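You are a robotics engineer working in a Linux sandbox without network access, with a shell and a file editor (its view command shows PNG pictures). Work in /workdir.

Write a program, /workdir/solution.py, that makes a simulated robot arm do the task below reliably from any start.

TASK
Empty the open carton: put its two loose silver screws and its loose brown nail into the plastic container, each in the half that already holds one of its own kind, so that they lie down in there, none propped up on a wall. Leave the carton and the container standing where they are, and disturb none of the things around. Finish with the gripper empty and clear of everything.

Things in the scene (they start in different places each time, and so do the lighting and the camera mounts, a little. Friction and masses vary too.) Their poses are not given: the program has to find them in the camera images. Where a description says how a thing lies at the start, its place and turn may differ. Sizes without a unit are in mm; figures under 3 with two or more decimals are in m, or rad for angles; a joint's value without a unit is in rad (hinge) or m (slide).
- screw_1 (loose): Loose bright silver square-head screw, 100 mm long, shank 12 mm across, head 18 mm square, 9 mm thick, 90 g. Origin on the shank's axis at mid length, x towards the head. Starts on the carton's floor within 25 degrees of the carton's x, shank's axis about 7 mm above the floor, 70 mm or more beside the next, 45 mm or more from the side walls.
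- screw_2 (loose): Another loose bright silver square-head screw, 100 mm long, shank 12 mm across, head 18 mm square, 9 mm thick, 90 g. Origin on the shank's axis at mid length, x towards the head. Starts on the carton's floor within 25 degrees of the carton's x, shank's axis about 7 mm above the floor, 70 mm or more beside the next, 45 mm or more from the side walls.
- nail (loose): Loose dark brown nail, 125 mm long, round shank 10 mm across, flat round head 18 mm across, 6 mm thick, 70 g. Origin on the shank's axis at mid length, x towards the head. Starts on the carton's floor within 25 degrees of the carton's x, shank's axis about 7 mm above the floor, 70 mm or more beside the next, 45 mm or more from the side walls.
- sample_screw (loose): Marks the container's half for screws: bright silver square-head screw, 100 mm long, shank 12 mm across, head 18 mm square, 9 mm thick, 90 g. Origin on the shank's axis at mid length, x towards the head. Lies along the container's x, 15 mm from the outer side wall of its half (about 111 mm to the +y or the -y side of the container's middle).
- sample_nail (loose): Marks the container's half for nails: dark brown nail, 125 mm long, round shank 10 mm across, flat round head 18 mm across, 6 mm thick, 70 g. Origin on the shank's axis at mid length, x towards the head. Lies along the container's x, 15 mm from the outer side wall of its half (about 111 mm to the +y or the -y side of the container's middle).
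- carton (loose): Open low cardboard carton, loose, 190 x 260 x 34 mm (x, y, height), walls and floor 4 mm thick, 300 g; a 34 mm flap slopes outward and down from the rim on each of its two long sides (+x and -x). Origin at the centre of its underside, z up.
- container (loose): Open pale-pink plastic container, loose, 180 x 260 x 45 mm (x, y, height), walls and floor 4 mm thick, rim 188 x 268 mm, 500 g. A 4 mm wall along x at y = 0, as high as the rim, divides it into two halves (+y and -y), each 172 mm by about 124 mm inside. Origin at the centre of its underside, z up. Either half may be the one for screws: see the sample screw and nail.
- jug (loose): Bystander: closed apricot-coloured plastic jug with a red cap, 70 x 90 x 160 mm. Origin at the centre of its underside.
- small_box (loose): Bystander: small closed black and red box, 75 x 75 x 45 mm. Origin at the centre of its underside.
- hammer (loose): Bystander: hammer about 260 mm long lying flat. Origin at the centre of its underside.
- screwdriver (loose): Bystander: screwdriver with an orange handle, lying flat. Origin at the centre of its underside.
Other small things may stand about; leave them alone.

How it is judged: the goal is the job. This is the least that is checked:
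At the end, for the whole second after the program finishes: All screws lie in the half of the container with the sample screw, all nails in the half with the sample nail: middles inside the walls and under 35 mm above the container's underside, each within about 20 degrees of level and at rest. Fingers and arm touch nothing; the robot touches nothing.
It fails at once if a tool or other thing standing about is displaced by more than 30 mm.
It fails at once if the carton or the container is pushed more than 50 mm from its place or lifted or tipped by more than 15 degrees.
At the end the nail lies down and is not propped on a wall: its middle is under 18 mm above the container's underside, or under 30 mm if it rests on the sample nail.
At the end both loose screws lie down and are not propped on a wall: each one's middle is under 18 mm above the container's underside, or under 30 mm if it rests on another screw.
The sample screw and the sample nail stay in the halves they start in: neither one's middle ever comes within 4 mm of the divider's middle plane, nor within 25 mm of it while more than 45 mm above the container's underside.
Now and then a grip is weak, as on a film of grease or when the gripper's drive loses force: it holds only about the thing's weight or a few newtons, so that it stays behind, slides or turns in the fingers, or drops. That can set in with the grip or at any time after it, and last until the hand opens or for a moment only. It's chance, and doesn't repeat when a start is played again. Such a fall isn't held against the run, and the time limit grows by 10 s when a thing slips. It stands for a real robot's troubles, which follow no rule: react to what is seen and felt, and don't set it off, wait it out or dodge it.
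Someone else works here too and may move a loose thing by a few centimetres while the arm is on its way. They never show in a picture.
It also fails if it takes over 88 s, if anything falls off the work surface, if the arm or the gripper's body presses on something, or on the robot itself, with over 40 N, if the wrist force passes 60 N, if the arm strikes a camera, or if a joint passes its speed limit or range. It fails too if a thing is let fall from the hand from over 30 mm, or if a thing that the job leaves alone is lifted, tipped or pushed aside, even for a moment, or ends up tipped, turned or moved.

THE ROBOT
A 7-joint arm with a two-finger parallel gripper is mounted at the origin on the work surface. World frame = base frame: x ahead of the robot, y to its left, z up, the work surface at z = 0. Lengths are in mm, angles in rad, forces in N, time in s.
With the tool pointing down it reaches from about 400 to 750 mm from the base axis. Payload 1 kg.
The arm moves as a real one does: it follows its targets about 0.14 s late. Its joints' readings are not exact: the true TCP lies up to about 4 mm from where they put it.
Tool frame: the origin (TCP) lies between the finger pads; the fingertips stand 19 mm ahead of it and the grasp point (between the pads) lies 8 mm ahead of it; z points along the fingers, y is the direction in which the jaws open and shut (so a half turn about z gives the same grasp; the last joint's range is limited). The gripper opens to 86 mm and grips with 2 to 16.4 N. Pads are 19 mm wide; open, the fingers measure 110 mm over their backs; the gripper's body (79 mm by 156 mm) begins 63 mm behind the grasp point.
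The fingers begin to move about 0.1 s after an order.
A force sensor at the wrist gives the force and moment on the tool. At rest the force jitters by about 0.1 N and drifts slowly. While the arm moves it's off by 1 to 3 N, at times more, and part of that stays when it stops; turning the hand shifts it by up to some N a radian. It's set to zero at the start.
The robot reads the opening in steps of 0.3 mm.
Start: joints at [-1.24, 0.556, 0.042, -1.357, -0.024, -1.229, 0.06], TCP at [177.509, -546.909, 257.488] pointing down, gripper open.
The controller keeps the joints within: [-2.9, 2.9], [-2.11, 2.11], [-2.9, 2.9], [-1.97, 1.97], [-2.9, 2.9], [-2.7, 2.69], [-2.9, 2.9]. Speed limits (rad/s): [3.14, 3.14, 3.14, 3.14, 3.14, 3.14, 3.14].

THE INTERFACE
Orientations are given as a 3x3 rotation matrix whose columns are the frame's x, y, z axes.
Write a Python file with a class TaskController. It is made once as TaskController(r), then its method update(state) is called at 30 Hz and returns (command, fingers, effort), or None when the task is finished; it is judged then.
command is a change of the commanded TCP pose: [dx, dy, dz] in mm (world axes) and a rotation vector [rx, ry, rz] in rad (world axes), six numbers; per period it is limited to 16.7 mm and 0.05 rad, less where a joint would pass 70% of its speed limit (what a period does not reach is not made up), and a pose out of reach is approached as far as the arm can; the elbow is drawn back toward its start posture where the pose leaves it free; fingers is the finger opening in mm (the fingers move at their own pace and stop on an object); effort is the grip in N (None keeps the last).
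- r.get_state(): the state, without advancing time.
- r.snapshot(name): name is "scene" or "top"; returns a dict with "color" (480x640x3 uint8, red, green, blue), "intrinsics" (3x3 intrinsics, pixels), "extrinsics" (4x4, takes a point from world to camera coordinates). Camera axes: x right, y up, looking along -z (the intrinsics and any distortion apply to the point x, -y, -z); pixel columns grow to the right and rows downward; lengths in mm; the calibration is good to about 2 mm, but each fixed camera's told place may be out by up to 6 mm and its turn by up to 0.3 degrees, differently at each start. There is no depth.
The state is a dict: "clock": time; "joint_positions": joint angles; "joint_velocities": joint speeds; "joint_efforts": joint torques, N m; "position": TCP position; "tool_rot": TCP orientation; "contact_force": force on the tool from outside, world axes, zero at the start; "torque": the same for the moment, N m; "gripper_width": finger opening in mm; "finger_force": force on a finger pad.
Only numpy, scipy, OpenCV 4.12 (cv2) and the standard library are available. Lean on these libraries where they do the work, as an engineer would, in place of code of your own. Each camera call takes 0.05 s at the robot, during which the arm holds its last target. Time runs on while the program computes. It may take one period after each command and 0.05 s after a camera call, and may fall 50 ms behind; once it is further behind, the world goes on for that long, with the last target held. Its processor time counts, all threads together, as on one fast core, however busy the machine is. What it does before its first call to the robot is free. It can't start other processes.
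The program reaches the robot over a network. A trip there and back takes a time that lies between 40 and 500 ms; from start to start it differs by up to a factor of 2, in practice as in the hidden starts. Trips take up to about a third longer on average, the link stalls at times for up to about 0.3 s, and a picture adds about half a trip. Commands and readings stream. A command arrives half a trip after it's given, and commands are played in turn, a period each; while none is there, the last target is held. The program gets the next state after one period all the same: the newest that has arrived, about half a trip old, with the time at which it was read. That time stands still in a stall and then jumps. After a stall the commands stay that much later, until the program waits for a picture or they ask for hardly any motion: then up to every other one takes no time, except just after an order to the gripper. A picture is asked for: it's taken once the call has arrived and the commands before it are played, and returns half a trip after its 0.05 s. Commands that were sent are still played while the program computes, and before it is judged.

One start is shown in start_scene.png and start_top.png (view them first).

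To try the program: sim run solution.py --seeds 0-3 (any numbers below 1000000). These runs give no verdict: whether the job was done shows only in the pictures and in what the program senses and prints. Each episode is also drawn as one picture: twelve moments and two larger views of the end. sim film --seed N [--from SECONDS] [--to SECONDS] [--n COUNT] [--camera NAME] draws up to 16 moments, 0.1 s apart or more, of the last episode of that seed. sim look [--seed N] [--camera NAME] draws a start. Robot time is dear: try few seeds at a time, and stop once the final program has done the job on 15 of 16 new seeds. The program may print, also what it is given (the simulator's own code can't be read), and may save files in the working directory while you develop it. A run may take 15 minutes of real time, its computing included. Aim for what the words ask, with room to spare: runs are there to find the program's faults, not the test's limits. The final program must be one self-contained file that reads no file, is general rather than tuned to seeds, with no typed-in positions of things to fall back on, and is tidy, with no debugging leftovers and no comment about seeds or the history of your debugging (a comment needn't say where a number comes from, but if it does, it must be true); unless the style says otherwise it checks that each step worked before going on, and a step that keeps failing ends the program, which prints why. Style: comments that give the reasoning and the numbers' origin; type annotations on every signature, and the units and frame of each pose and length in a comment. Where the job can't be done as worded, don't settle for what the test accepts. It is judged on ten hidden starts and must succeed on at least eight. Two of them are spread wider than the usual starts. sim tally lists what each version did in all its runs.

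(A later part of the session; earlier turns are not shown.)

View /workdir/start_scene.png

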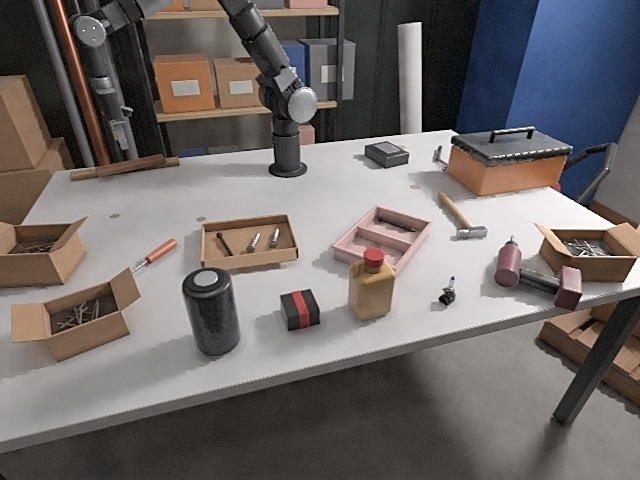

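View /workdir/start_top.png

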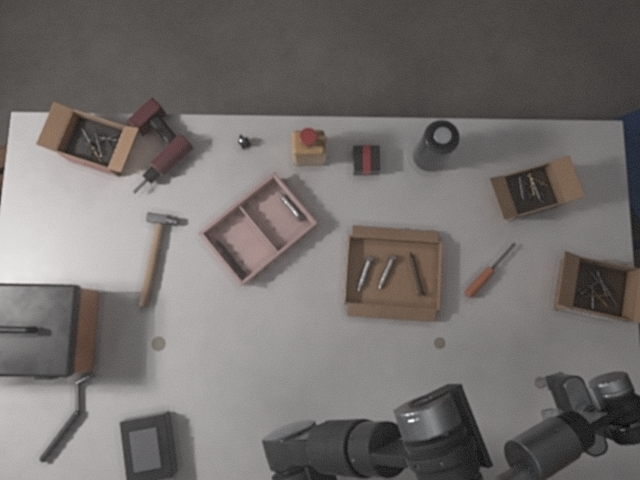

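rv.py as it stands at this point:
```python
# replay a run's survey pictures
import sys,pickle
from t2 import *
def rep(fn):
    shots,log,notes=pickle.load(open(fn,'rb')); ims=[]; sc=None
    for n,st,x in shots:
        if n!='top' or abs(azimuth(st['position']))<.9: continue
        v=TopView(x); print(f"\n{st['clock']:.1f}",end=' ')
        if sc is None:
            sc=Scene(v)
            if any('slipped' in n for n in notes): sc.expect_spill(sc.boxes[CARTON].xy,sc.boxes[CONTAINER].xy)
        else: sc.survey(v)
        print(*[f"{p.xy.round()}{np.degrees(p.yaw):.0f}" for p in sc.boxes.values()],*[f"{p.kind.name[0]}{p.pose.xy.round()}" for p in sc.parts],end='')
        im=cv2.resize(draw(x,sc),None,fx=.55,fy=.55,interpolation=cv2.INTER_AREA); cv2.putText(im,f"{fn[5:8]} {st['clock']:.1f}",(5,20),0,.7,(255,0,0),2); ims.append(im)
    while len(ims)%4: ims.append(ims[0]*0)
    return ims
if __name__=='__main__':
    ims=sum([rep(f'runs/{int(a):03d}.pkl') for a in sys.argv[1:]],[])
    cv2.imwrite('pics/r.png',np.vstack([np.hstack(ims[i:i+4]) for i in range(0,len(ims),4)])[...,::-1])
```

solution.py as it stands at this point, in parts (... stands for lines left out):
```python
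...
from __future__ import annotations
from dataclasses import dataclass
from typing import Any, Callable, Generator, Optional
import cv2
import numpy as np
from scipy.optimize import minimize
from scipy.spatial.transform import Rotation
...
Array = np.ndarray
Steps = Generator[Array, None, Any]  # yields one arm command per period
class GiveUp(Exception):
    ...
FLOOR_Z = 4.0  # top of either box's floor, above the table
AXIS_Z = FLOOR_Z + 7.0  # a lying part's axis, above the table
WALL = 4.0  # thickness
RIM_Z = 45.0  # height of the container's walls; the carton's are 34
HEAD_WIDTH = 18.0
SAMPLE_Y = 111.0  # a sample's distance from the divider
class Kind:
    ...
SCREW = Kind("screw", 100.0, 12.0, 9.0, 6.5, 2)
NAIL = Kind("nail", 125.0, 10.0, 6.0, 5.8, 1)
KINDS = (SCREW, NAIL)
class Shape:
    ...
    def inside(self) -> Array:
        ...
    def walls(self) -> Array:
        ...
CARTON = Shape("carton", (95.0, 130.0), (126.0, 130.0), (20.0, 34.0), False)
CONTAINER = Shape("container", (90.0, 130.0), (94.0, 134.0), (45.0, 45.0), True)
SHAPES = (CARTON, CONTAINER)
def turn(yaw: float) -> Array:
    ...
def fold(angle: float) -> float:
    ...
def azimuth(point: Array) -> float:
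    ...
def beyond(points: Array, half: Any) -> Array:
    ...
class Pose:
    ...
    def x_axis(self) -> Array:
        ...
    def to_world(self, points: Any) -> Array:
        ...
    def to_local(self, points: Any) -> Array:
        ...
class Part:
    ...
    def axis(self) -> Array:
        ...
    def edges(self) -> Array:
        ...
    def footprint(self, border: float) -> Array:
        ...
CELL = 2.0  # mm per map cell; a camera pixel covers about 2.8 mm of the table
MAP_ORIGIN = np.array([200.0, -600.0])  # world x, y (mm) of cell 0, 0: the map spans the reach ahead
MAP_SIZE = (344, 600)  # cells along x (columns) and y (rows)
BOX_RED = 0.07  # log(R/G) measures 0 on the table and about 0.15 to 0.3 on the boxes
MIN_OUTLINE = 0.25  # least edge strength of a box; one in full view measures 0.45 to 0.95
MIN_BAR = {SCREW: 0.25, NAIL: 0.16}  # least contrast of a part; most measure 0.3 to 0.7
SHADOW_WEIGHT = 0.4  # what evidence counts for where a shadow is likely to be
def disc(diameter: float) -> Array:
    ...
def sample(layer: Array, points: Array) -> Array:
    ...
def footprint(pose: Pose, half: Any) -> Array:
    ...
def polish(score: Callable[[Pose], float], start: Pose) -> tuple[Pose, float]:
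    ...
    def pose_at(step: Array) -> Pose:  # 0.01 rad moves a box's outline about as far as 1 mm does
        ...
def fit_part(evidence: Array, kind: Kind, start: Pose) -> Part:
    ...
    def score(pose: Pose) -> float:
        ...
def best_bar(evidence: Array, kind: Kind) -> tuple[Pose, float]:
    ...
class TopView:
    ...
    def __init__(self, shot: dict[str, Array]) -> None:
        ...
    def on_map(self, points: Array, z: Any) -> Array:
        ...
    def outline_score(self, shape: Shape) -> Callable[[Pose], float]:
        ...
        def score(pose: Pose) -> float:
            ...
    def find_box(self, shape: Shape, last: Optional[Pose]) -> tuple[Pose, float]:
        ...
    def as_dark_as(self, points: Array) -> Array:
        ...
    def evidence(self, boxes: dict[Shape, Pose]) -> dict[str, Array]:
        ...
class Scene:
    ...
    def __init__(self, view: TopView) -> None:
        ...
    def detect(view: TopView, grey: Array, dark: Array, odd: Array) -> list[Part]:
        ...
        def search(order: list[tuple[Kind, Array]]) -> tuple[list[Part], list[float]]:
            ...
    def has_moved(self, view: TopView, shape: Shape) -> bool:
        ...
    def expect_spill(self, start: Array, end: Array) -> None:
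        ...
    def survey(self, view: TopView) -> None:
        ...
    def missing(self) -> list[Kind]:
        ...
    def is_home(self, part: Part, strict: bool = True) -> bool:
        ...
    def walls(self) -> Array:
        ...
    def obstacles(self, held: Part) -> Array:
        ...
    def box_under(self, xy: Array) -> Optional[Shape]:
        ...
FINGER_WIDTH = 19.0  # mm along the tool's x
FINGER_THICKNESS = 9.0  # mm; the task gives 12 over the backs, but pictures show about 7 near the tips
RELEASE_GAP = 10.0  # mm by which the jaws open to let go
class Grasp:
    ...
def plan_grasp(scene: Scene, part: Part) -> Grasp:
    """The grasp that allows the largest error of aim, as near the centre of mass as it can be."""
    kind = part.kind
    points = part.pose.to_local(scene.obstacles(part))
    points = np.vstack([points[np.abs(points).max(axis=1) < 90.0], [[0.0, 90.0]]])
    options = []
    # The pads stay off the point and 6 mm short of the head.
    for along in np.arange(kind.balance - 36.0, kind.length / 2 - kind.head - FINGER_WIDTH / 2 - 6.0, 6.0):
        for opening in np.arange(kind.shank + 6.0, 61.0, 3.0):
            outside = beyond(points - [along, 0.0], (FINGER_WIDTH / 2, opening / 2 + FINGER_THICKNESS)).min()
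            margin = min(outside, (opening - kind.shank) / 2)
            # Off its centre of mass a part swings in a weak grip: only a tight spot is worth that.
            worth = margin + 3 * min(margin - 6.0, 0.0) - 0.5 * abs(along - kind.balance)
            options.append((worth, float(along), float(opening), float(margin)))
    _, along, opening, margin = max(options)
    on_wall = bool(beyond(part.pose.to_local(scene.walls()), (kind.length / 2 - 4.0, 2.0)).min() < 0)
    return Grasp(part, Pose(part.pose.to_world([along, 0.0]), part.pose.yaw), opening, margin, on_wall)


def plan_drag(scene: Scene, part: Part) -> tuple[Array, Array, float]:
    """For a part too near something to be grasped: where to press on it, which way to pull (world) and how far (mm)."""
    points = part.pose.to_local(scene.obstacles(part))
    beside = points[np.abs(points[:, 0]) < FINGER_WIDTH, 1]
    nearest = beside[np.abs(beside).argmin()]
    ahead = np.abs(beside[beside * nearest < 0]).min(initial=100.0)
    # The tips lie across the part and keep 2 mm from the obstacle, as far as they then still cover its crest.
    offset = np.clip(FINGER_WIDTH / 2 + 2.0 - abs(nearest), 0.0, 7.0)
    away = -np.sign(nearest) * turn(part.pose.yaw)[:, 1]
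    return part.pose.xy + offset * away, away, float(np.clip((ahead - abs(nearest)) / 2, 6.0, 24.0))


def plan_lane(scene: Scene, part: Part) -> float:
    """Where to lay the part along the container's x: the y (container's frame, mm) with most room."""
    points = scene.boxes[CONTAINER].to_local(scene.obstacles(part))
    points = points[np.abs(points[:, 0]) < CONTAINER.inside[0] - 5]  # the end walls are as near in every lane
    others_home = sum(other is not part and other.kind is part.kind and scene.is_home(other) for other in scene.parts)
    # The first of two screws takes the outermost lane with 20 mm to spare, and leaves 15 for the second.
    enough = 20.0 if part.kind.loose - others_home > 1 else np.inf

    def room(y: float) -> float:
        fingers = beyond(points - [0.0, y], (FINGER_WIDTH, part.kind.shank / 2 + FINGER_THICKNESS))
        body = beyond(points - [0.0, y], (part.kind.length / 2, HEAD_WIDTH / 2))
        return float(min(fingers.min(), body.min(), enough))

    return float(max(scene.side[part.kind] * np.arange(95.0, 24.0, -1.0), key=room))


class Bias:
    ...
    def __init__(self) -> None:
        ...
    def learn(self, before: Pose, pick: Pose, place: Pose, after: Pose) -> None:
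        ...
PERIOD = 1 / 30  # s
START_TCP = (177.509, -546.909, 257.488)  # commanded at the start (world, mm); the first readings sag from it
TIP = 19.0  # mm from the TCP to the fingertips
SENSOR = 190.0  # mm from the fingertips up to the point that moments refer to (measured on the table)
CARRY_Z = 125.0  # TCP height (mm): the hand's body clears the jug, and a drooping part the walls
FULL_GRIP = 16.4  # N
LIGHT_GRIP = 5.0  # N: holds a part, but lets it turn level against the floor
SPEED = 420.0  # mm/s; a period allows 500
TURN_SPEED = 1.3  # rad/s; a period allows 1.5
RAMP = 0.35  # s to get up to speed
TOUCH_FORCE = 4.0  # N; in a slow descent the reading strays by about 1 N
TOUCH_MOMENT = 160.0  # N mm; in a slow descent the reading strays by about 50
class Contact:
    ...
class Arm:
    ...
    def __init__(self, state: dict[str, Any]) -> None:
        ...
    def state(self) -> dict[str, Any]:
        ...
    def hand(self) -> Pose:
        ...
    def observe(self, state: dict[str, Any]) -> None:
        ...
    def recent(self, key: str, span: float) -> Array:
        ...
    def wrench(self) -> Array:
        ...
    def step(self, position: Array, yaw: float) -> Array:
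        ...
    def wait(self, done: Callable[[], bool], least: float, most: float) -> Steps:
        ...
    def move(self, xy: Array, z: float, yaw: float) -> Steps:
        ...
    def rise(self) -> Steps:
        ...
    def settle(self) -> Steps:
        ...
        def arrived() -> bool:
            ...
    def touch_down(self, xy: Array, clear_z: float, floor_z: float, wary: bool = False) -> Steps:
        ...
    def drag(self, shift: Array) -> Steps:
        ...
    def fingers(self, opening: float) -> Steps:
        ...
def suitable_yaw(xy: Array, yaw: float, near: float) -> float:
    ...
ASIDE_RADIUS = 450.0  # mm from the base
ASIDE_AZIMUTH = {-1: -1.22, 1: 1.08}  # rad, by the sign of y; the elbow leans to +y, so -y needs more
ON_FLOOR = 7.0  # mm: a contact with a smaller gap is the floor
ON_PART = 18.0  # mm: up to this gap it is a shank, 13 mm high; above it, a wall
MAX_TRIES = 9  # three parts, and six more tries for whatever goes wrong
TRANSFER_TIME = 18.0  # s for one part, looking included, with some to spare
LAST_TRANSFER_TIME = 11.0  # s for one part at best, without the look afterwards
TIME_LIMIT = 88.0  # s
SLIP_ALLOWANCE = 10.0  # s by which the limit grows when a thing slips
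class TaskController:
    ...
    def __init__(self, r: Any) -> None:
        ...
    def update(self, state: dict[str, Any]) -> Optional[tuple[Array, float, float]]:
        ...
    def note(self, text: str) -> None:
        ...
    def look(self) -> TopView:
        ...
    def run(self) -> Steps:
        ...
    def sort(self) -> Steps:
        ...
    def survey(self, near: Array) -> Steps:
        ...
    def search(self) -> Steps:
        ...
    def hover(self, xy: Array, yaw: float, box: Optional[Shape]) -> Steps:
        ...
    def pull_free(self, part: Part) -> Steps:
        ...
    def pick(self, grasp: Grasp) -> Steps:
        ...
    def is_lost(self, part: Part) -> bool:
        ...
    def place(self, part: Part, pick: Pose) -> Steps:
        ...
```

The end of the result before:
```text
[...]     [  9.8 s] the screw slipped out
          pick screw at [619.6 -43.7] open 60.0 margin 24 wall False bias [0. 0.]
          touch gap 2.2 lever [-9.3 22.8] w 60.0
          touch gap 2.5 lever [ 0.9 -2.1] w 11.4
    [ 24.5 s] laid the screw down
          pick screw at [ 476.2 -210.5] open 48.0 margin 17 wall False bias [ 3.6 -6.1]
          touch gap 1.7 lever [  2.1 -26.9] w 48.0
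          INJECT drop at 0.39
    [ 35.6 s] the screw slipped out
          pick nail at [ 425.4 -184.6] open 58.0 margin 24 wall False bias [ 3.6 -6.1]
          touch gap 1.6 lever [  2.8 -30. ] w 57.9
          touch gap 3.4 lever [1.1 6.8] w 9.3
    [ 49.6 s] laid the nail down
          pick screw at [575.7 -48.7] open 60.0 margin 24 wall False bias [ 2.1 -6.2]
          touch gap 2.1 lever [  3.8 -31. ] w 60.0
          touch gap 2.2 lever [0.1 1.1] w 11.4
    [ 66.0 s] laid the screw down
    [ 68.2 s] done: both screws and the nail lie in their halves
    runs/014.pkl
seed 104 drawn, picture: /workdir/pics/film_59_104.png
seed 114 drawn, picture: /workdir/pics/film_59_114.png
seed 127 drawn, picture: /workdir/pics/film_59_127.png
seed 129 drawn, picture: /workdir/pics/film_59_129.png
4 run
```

```bash
cd /workdir; python3 rv.py 16 13 15 14; sim film --seed 104 --from 7 --to 76 --n 6 --camera scene
```

View /workdir/pics/r.png

```text

0.1 screw:0.60 screw:0.55 nail:0.49 [578.  83.]48 [ 504. -270.]168 s[517. 128.] s[632.  33.] n[554.  81.]
10.0 screw:0.63 screw:0.56 nail:0.51 [578.  84.]48 [ 505. -270.]168 s[517. 128.] s[632.  33.] n[ 556. -142.]
26.6 screw:0.58 screw:0.48 nail:0.52 [578.  84.]48 [ 505. -270.]168 s[631.  33.] s[ 490. -334.] n[ 555. -141.]
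36.2 screw:0.47 screw:0.07 nail:0.41 screw:0.20 nail:0.41 screw:0.47 screw:0.20 [578.  83.]48 [ 504. -270.]168 s[ 490. -333.] n[ 561. -141.]
44.4 screw:0.47 screw:0.16 nail:0.42 screw:0.20 nail:0.42 screw:0.47 screw:0.20 [578.  83.]48 [ 504. -270.]168 s[ 490. -334.] n[ 560. -142.]
52.9 screw:0.48 screw:0.25 nail:0.57 screw:0.20 nail:0.57 screw:0.48 screw:0.20 [578.  83.]48 [ 505. -269.]168 s[ 490. -333.] n[ 557. -139.]
61.2 screw:0.48 screw:0.22 nail:0.52 screw:0.20 nail:0.52 screw:0.48 screw:0.20 [578.  83.]48 [ 506. -268.]168 s[ 491. -332.] n[ 558. -138.]
69.6 screw:0.51 screw:0.20 nail:0.52 screw:0.21 nail:0.52 screw:0.51 screw:0.21 [578.  83.]48 [ 507. -268.]167 s[ 490. -330.] n[ 559. -138.]
78.9 screw:0.50 screw:0.00 nail:0.42 screw:0.22 nail:0.42 screw:0.50 screw:0.22 [578.  83.]48 [ 512. -256.]169 s[ 497. -319.] n[ 587. -129.]
0.1 screw:0.66 screw:0.66 nail:0.32 [ 425. -187.]157 [603.  81.]165 s[ 432. -190.] s[ 379. -240.] n[ 458. -129.]
9.9 screw:0.66 screw:0.65 nail:0.23 nail:0.28 screw:0.65 screw:0.25 [ 425. -187.]157 [603.  81.]165 s[ 432. -190.] s[ 379. -240.] n[625. 163.]
25.1 screw:0.66 screw:0.54 nail:0.23 nail:0.29 screw:0.54 screw:0.25 [ 425. -187.]157 [603.  81.]165 s[ 432. -190.] s[585.   5.] n[626. 162.]
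34.3 screw:0.52 screw:0.40 nail:0.24 nail:0.24 screw:0.52 screw:0.40 [ 425. -187.]157 [603.  81.]165 s[581.  20.] s[608.  41.] n[626. 162.]
50.5 screw:0.55 screw:0.35 nail:0.22 nail:0.22 screw:0.55 screw:0.36 [ 425. -187.]157 [603.  81.]165 s[600.  45.] s[582.   8.] n[626. 162.]
0.1 screw:0.71 screw:0.65 nail:0.37 [481. 198.]148 [ 451. -116.]162 s[461. 145.] s[483. 201.] n[512. 269.]
10.5 screw:0.72 screw:0.52 nail:0.38 [482. 198.]148 [ 451. -116.]162 s[461. 145.] s[481. -56.] n[512. 269.]
24.7 screw:0.71 screw:0.45 nail:0.37 [481. 198.]148 [ 451. -116.]162 s[462. 145.] s[ 429. -177.] n[511. 269.]
33.5 screw:0.50 screw:0.46 nail:0.37 [481. 198.]148 [ 451. -116.]162 s[478. -51.] s[ 428. -177.] n[512. 269.]
41.7 screw:0.51 screw:0.47 nail:0.37 [481. 198.]148 [ 451. -116.]162 s[479. -50.] s[ 428. -177.] n[512. 268.]
55.6 screw:0.56 screw:0.43 nail:0.37 [481. 198.]148 [ 451. -116.]162 s[ 440. -142.] s[ 429. -177.] n[512. 269.]
71.2 screw:0.58 screw:0.44 nail:0.55 [481. 198.]148 [ 451. -116.]162 s[ 442. -143.] s[ 429. -177.] n[467. -67.]
0.1 screw:0.68 screw:0.63 nail:0.48 [ 471. -218.]52 [596. 175.]52 s[ 470. -214.] s[ 526. -258.] n[ 422. -190.]
11.8 screw:0.66 screw:0.00 nail:0.50 screw:0.60 [ 471. -217.]52 [596. 175.]52 s[ 471. -214.] n[ 422. -190.] s[613. -42.]
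27.9 screw:0.67 screw:0.54 nail:0.48 [ 471. -217.]52 [596. 175.]52 s[ 471. -214.] s[648. 144.] n[ 422. -189.]
37.5 screw:0.54 screw:0.00 nail:0.50 screw:0.50 [ 471. -218.]52 [596. 175.]52 s[648. 144.] n[ 422. -189.] s[571. -53.]
52.9 screw:0.53 screw:0.00 nail:0.55 screw:0.50 [ 471. -218.]52 [596. 175.]52 s[648. 144.] n[554. 206.] s[571. -53.]
68.4 screw:0.52 screw:0.47 nail:0.58 [ 470. -217.]52 [596. 174.]52 s[650. 144.] s[623. 165.] n[555. 205.]picture: /workdir/pics/part_0_104.png
```

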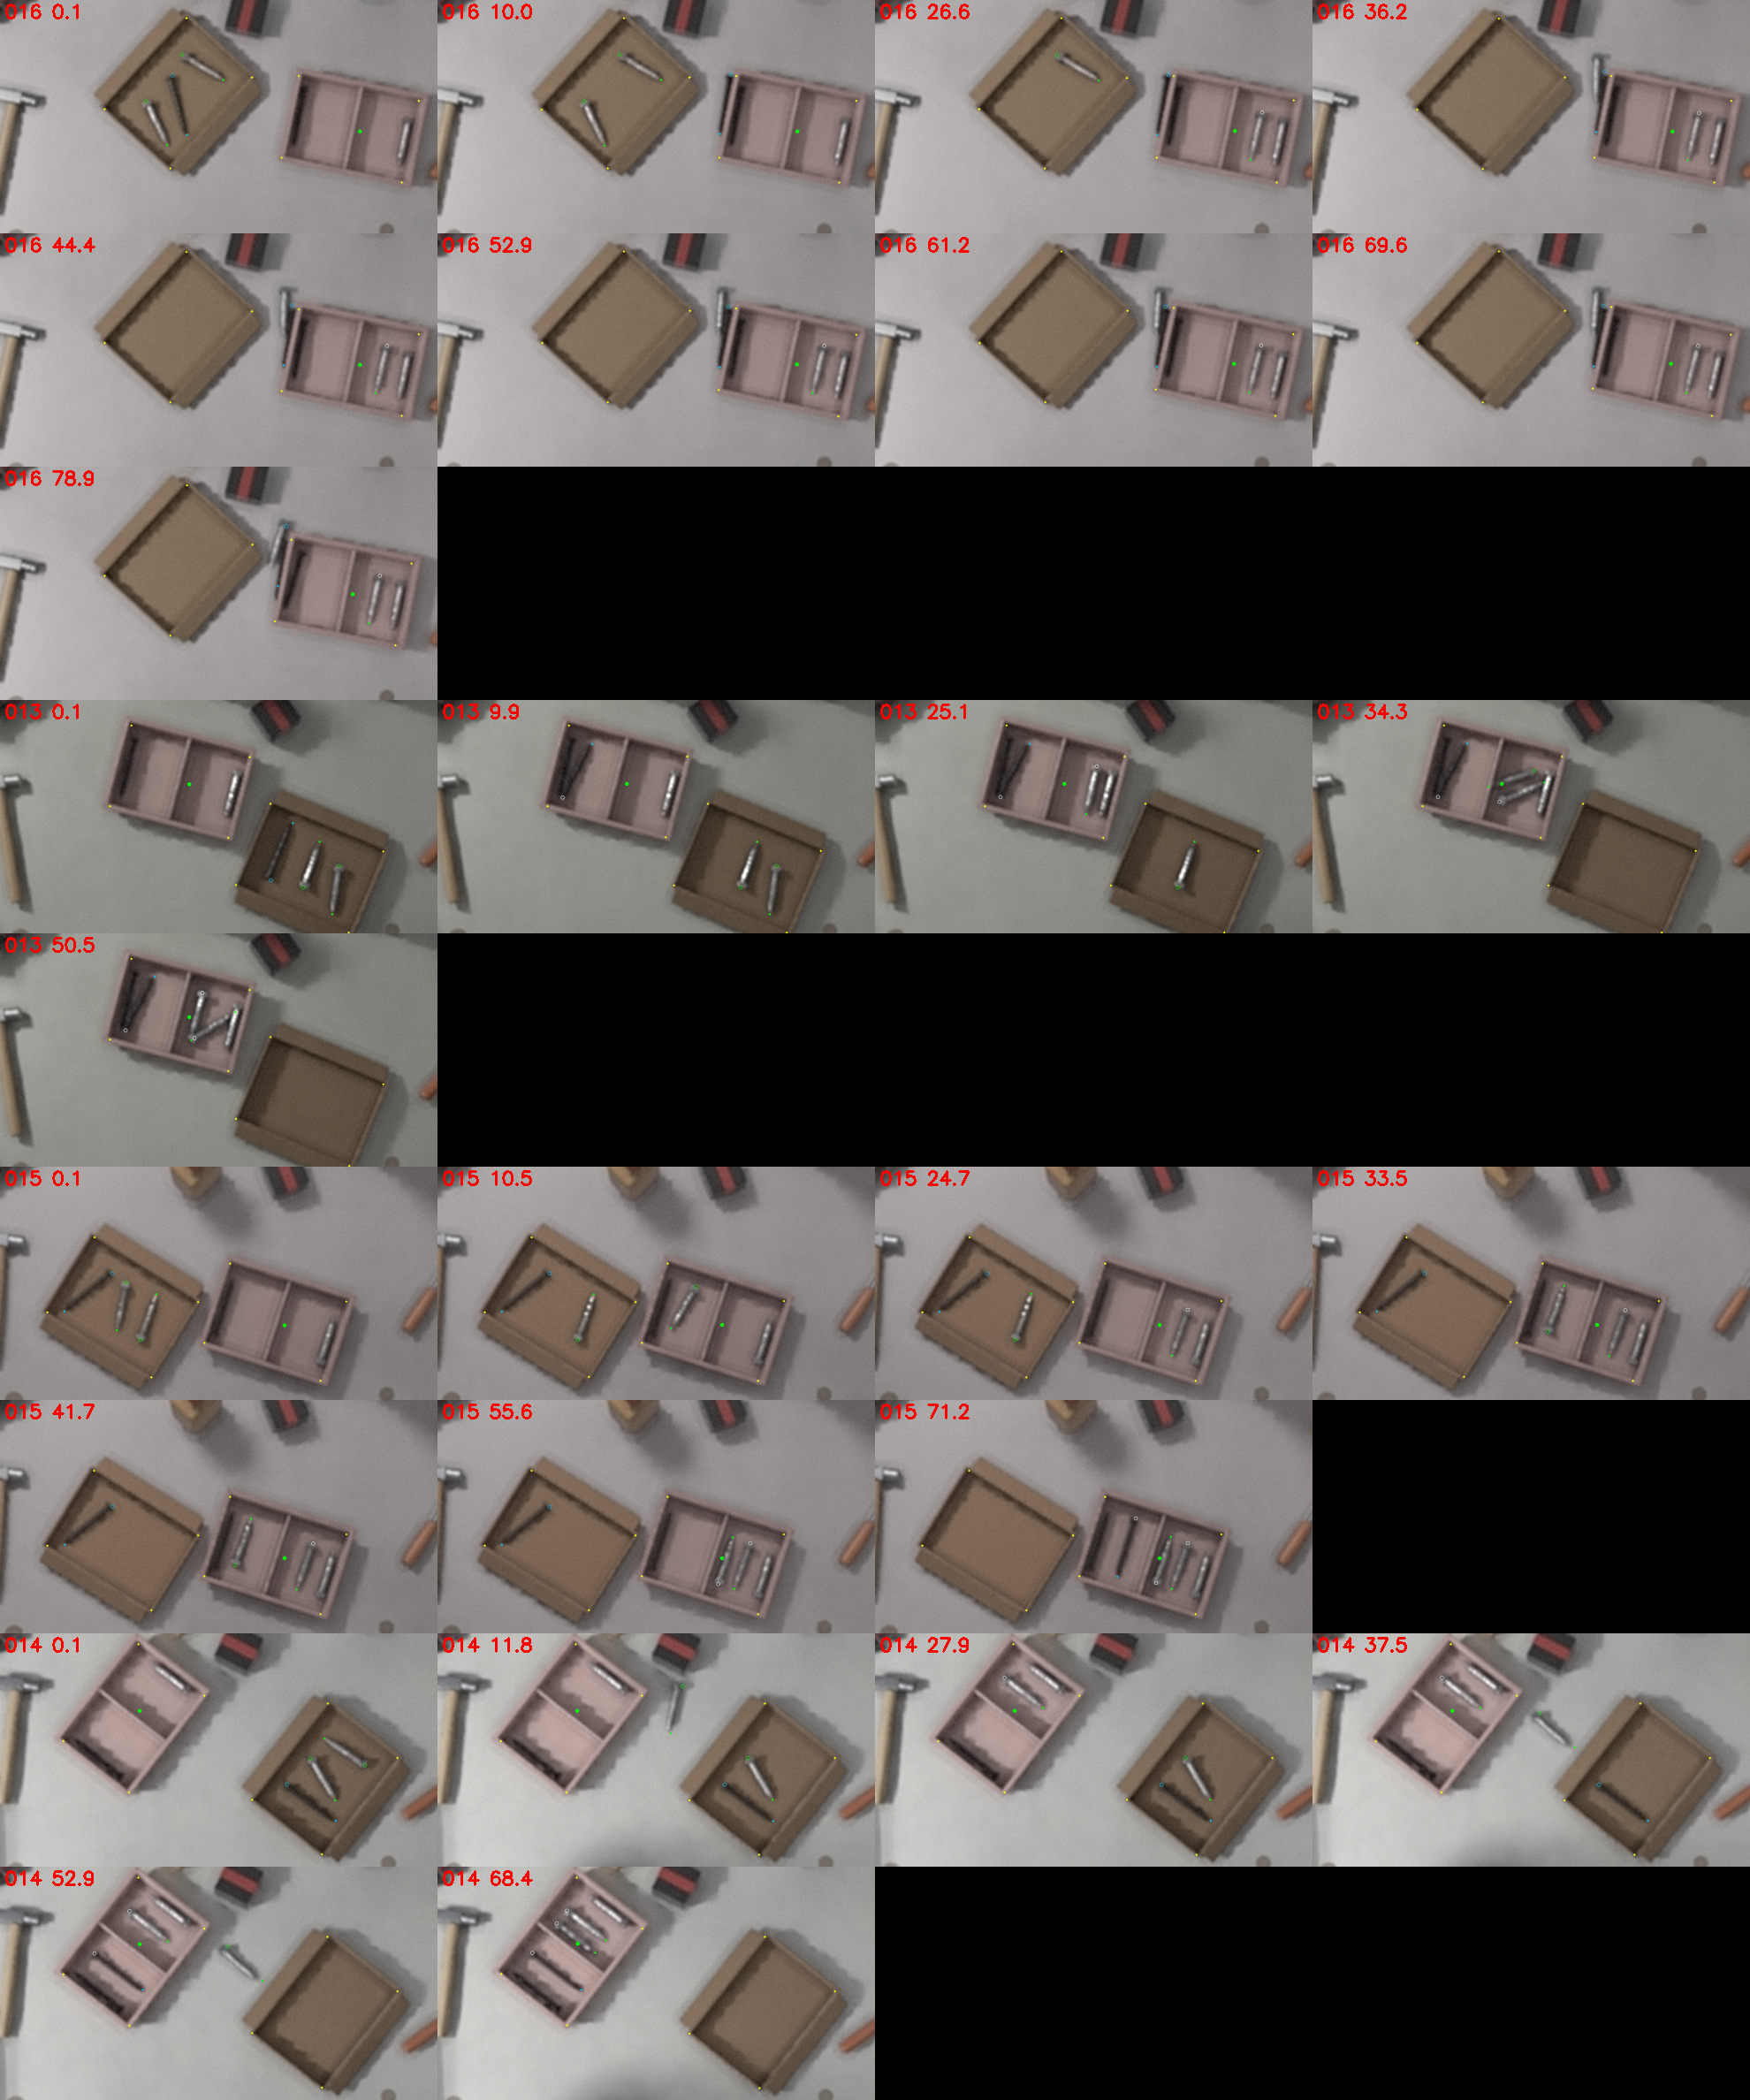

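```bash
cd /workdir; python3 - <<'E'
exec(open('ed.py').read())
rep('''    on_wall = bool(beyond(part.pose.to_local(scene.walls()), (kind.length / 2 - 4.0, 2.0)).min() < 0)
''','''    # A wall that the part lies on passes under it and comes out on both sides.
    walls = part.pose.to_local(scene.walls())
    on_wall = all(beyond(walls - [0.0, y], (kind.length / 2 - 2.0, 2.0)).min() < 0 for y in (-9.0, 0.0, 9.0))
''')
between("    points = part.pose.to_local(scene.obstacles(part))\n    beside","def plan_lane",'''    points = part.pose.to_local(scene.obstacles(part))
    # Press where along the shank there is most room; its middle decides which side is the blocked one.
    along = max((0.0, 15.0, -15.0, 30.0, -30.0), key=lambda x: beyond(points - [x, 0.0], (12.0, 0.0)).min().round())
    near = points[np.abs(points[:, 1]) < 16.0]
    blocked = np.sign(np.mean(near[np.abs(near[:, 0]) < part.kind.length / 2, 1]))
    across = blocked * points[np.abs(points[:, 0] - along) < 12.0, 1]  # positive on the blocked side
    behind, ahead = across[across > -5.0].min(initial=20.0), -across[across <= -5.0].max(initial=-100.0)
    # The tips lie across the part and keep 2 mm from the obstacle, as long as they still reach its crest.
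    offset = np.clip(FINGER_WIDTH / 2 + 2.0 - behind, 0.0, 9.0)
    away = -blocked * turn(part.pose.yaw)[:, 1]
    distance = float(np.clip((ahead - behind) / 2, 6.0, 24.0))  # no further than the middle of the gap
    return part.pose.to_world([along, 0.0]) + offset * away, away, distance


''')
rep("# Press where along the shank there is most room; its middle decides which side is the blocked one.","# Press where along the shank there is most room.")
rep("""    near = points[np.abs(points[:, 1]) < 16.0]
    blocked = np.sign(np.mean(near[np.abs(near[:, 0]) < part.kind.length / 2, 1]))
""","""    near = points[beyond(points, (part.kind.length / 2, 22.0)) < 0, 1]
    blocked = 1.0 if np.sum(np.sign(near) * (22.0 - np.abs(near))) > 0 else -1.0  # the side with more, and nearer
""")
save()
E
cat > inj2.py <<'E'

_Dev=TaskController
class TaskController(_Dev):
    done=None
    def pick(s,g):
        s.done=s.done or set(); k=g.part.kind.name
        if k not in s.done:
            s.done.add(k); rng=np.random.default_rng(); sg=rng.choice([-1,1])
            d=np.array([sg*34.,0]) if k=='nail' else np.array([0,sg*(g.opening/2+4)])
            p=Part(g.part.kind,Pose(g.part.pose.to_world(d),g.part.pose.yaw))
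            s.scene.parts=[p if q is g.part else q for q in s.scene.parts]; s.fake=p
            print('      INJECT',k,d); g=Grasp(p,Pose(g.hand.to_world(d),g.hand.yaw),g.opening,g.margin,False)
        else: s.fake=None
        return (yield from super().pick(g))
    def place(s,part,pick):
        part=s.fake or part
        if s.fake is None and 'c' not in s.done:
            s.done.add('c'); c=s.scene.boxes[CONTAINER]; s.scene.boxes[CONTAINER]=Pose(c.xy+turn(np.random.default_rng().uniform(0,6.3))@[28,0],c.yaw+.08); print('      INJECT container')
        return (yield from super().place(part,pick))
E
cat solution.py tail.py inj2.py > devi.py; sim run devi.py --seeds 105,112,126
```

```text
seed 105: ran (69.78 s, 1.06 s of it while the program computed)
  peaks (forces smoothed over 0.04 s; joint_speed as a share of its limit): {'wrist_N': 16.64, 'joint_speed': 0.3}
  printed:
          INJECT screw [ 0. 34.]
          pick screw at [580.1 116.2] open 60.0 margin 24 wall False bias [0. 0.]
          touch gap 2.2 lever [ 5.2 29.4] w 60.0
          touch gap 3.7 lever [-2.  -6.8] w 11.4
    [ 14.7 s] laid the screw down
          INJECT nail [34.  0.]
          pick nail at [595.2  63.9] open 52.0 margin 21 wall False bias [-7.7 -6.9]
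          touch gap 2.1 lever [ 4.4 45.6] w 51.9
          touch gap 7.8 lever [-10.8  -5. ] w 9.3
    [ 31.3 s] laid the nail down
          pick nail at [ 404.  -263.8] open 43.0 margin 16 wall False bias [-5.5 -1.2]
          touch gap 1.5 lever [-4.3 25.6] w 42.9
          INJECT container
    [ 42.3 s] the container was moved
          touch gap 2.5 lever [ 5.3 -4.6] w 9.3
    [ 49.8 s] laid the nail down
          pick screw at [635.6 198.6] open 42.0 margin 15 wall False bias [-5.5 -1.2]
          touch gap 2.4 lever [ 7.2 31.2] w 42.0
          touch gap 1.9 lever [0.7 9.1] w 11.4
    [ 66.1 s] laid the screw down
    [ 68.0 s] done: both screws and the nail lie in their halves
    runs/017.pkl
seed 112: ran (71.24 s, 1.16 s of it while the program computed)
  peaks (forces smoothed over 0.04 s; joint_speed as a share of its limit): {'wrist_N': 17.29, 'joint_speed': 0.27}
  printed:
          INJECT screw [  0. -28.]
          pick screw at [440.4 224. ] open 48.0 margin 18 wall False bias [0. 0.]
          touch gap 13.6 lever [ -2.  -30.8] w 48.0
    [  5.6 s] a finger met something 14 mm above the floor
          touch gap 13.5 lever [ -2.3 -35.1] w 48.0
    [  6.8 s] a finger met something 13 mm above the floor
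          touch gap 14.7 lever [ -5.3 -29.7] w 48.0
    [  8.0 s] a finger met something 15 mm above the floor
          pick screw at [554.9 262. ] open 42.0 margin 15 wall False bias [0. 0.]
          touch gap 2.1 lever [-2.2 24.5] w 42.0
          INJECT container
    [ 17.4 s] the container was moved
          touch gap 2.2 lever [ 9.7 12.5] w 11.4
    [ 26.4 s] laid the screw down
          INJECT nail [34.  0.]
          pick nail at [511.2 223.8] open 58.0 margin 24 wall False bias [0.6 0.1]
          touch gap 2.0 lever [ 2.  37.9] w 57.9
          touch gap 4.7 lever [-8.   0.8] w 9.3
    [ 40.1 s] laid the nail down
          pick nail at [510.4 -93.9] open 49.0 margin 18 wall False bias [0.6 0.1]
          touch gap 1.8 lever [ 1.1 26. ] w 48.9
          touch gap 3.0 lever [-2.6 -6.4] w 9.3
    [ 53.8 s] laid the nail down
          pick screw at [406.2 195.9] open 33.0 margin 9 wall False bias [0.6 0.1]
          touch gap 1.4 lever [-4.1 21.4] w 33.0
          touch gap 2.0 lever [-7.2  9.2] w 11.4
    [ 67.0 s] laid the screw down
    [ 69.5 s] done: both screws and the nail lie in their halves
    runs/018.pkl
seed 126: ran (71.53 s, 1.05 s of it while the program computed)
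  peaks (forces smoothed over 0.04 s; joint_speed as a share of its limit): {'wrist_N': 19.5, 'joint_speed': 0.29}
  printed:
          INJECT nail [-34.   0.]
          pick nail at [532.8 169.6] open 58.0 margin 24 wall False bias [0. 0.]
          touch gap 2.0 lever [ 5.7 31.1] w 57.9
          touch gap 34.8 lever [79.3 -4.3] w 9.3
    [ 12.3 s] the nail or a finger met something 35 mm above the floor
          touch gap 6.6 lever [-18.9   0.6] w 9.3
    [ 16.4 s] laid the nail down
          pick nail at [ 451.  -228.7] open 49.0 margin 18 wall False bias [0.3 3.2]
          touch gap 1.7 lever [-5.5 25.6] w 48.9
          INJECT container
    [ 27.1 s] the container was moved
          touch gap 3.9 lever [13.9  2.3] w 9.3
    [ 34.7 s] laid the nail down
          INJECT screw [  0.  -26.5]
          pick screw at [556.8 216.8] open 45.0 margin 16 wall False bias [0.3 3.2]
          touch gap 15.5 lever [ 2.1 24. ] w 45.0
    [ 42.3 s] a finger met something 16 mm above the floor
          touch gap 2.1 lever [ 4.8 36.9] w 45.0
          touch gap 3.4 lever [-4.2  6.5] w 11.4
    [ 51.9 s] laid the screw down
          pick screw at [543.8  82.8] open 39.0 margin 14 wall False bias [0. 2.]
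          touch gap 1.9 lever [-1.4 24.2] w 39.0
          touch gap 3.2 lever [-1.4 -8.6] w 11.4
    [ 67.7 s] laid the screw down
    [ 69.8 s] done: both screws and the nail lie in their halves
    runs/019.pkl
seed 105 drawn, picture: /workdir/pics/film_62_105.png
seed 112 drawn, picture: /workdir/pics/film_62_112.png
seed 126 drawn, picture: /workdir/pics/film_62_126.png
3 run
```

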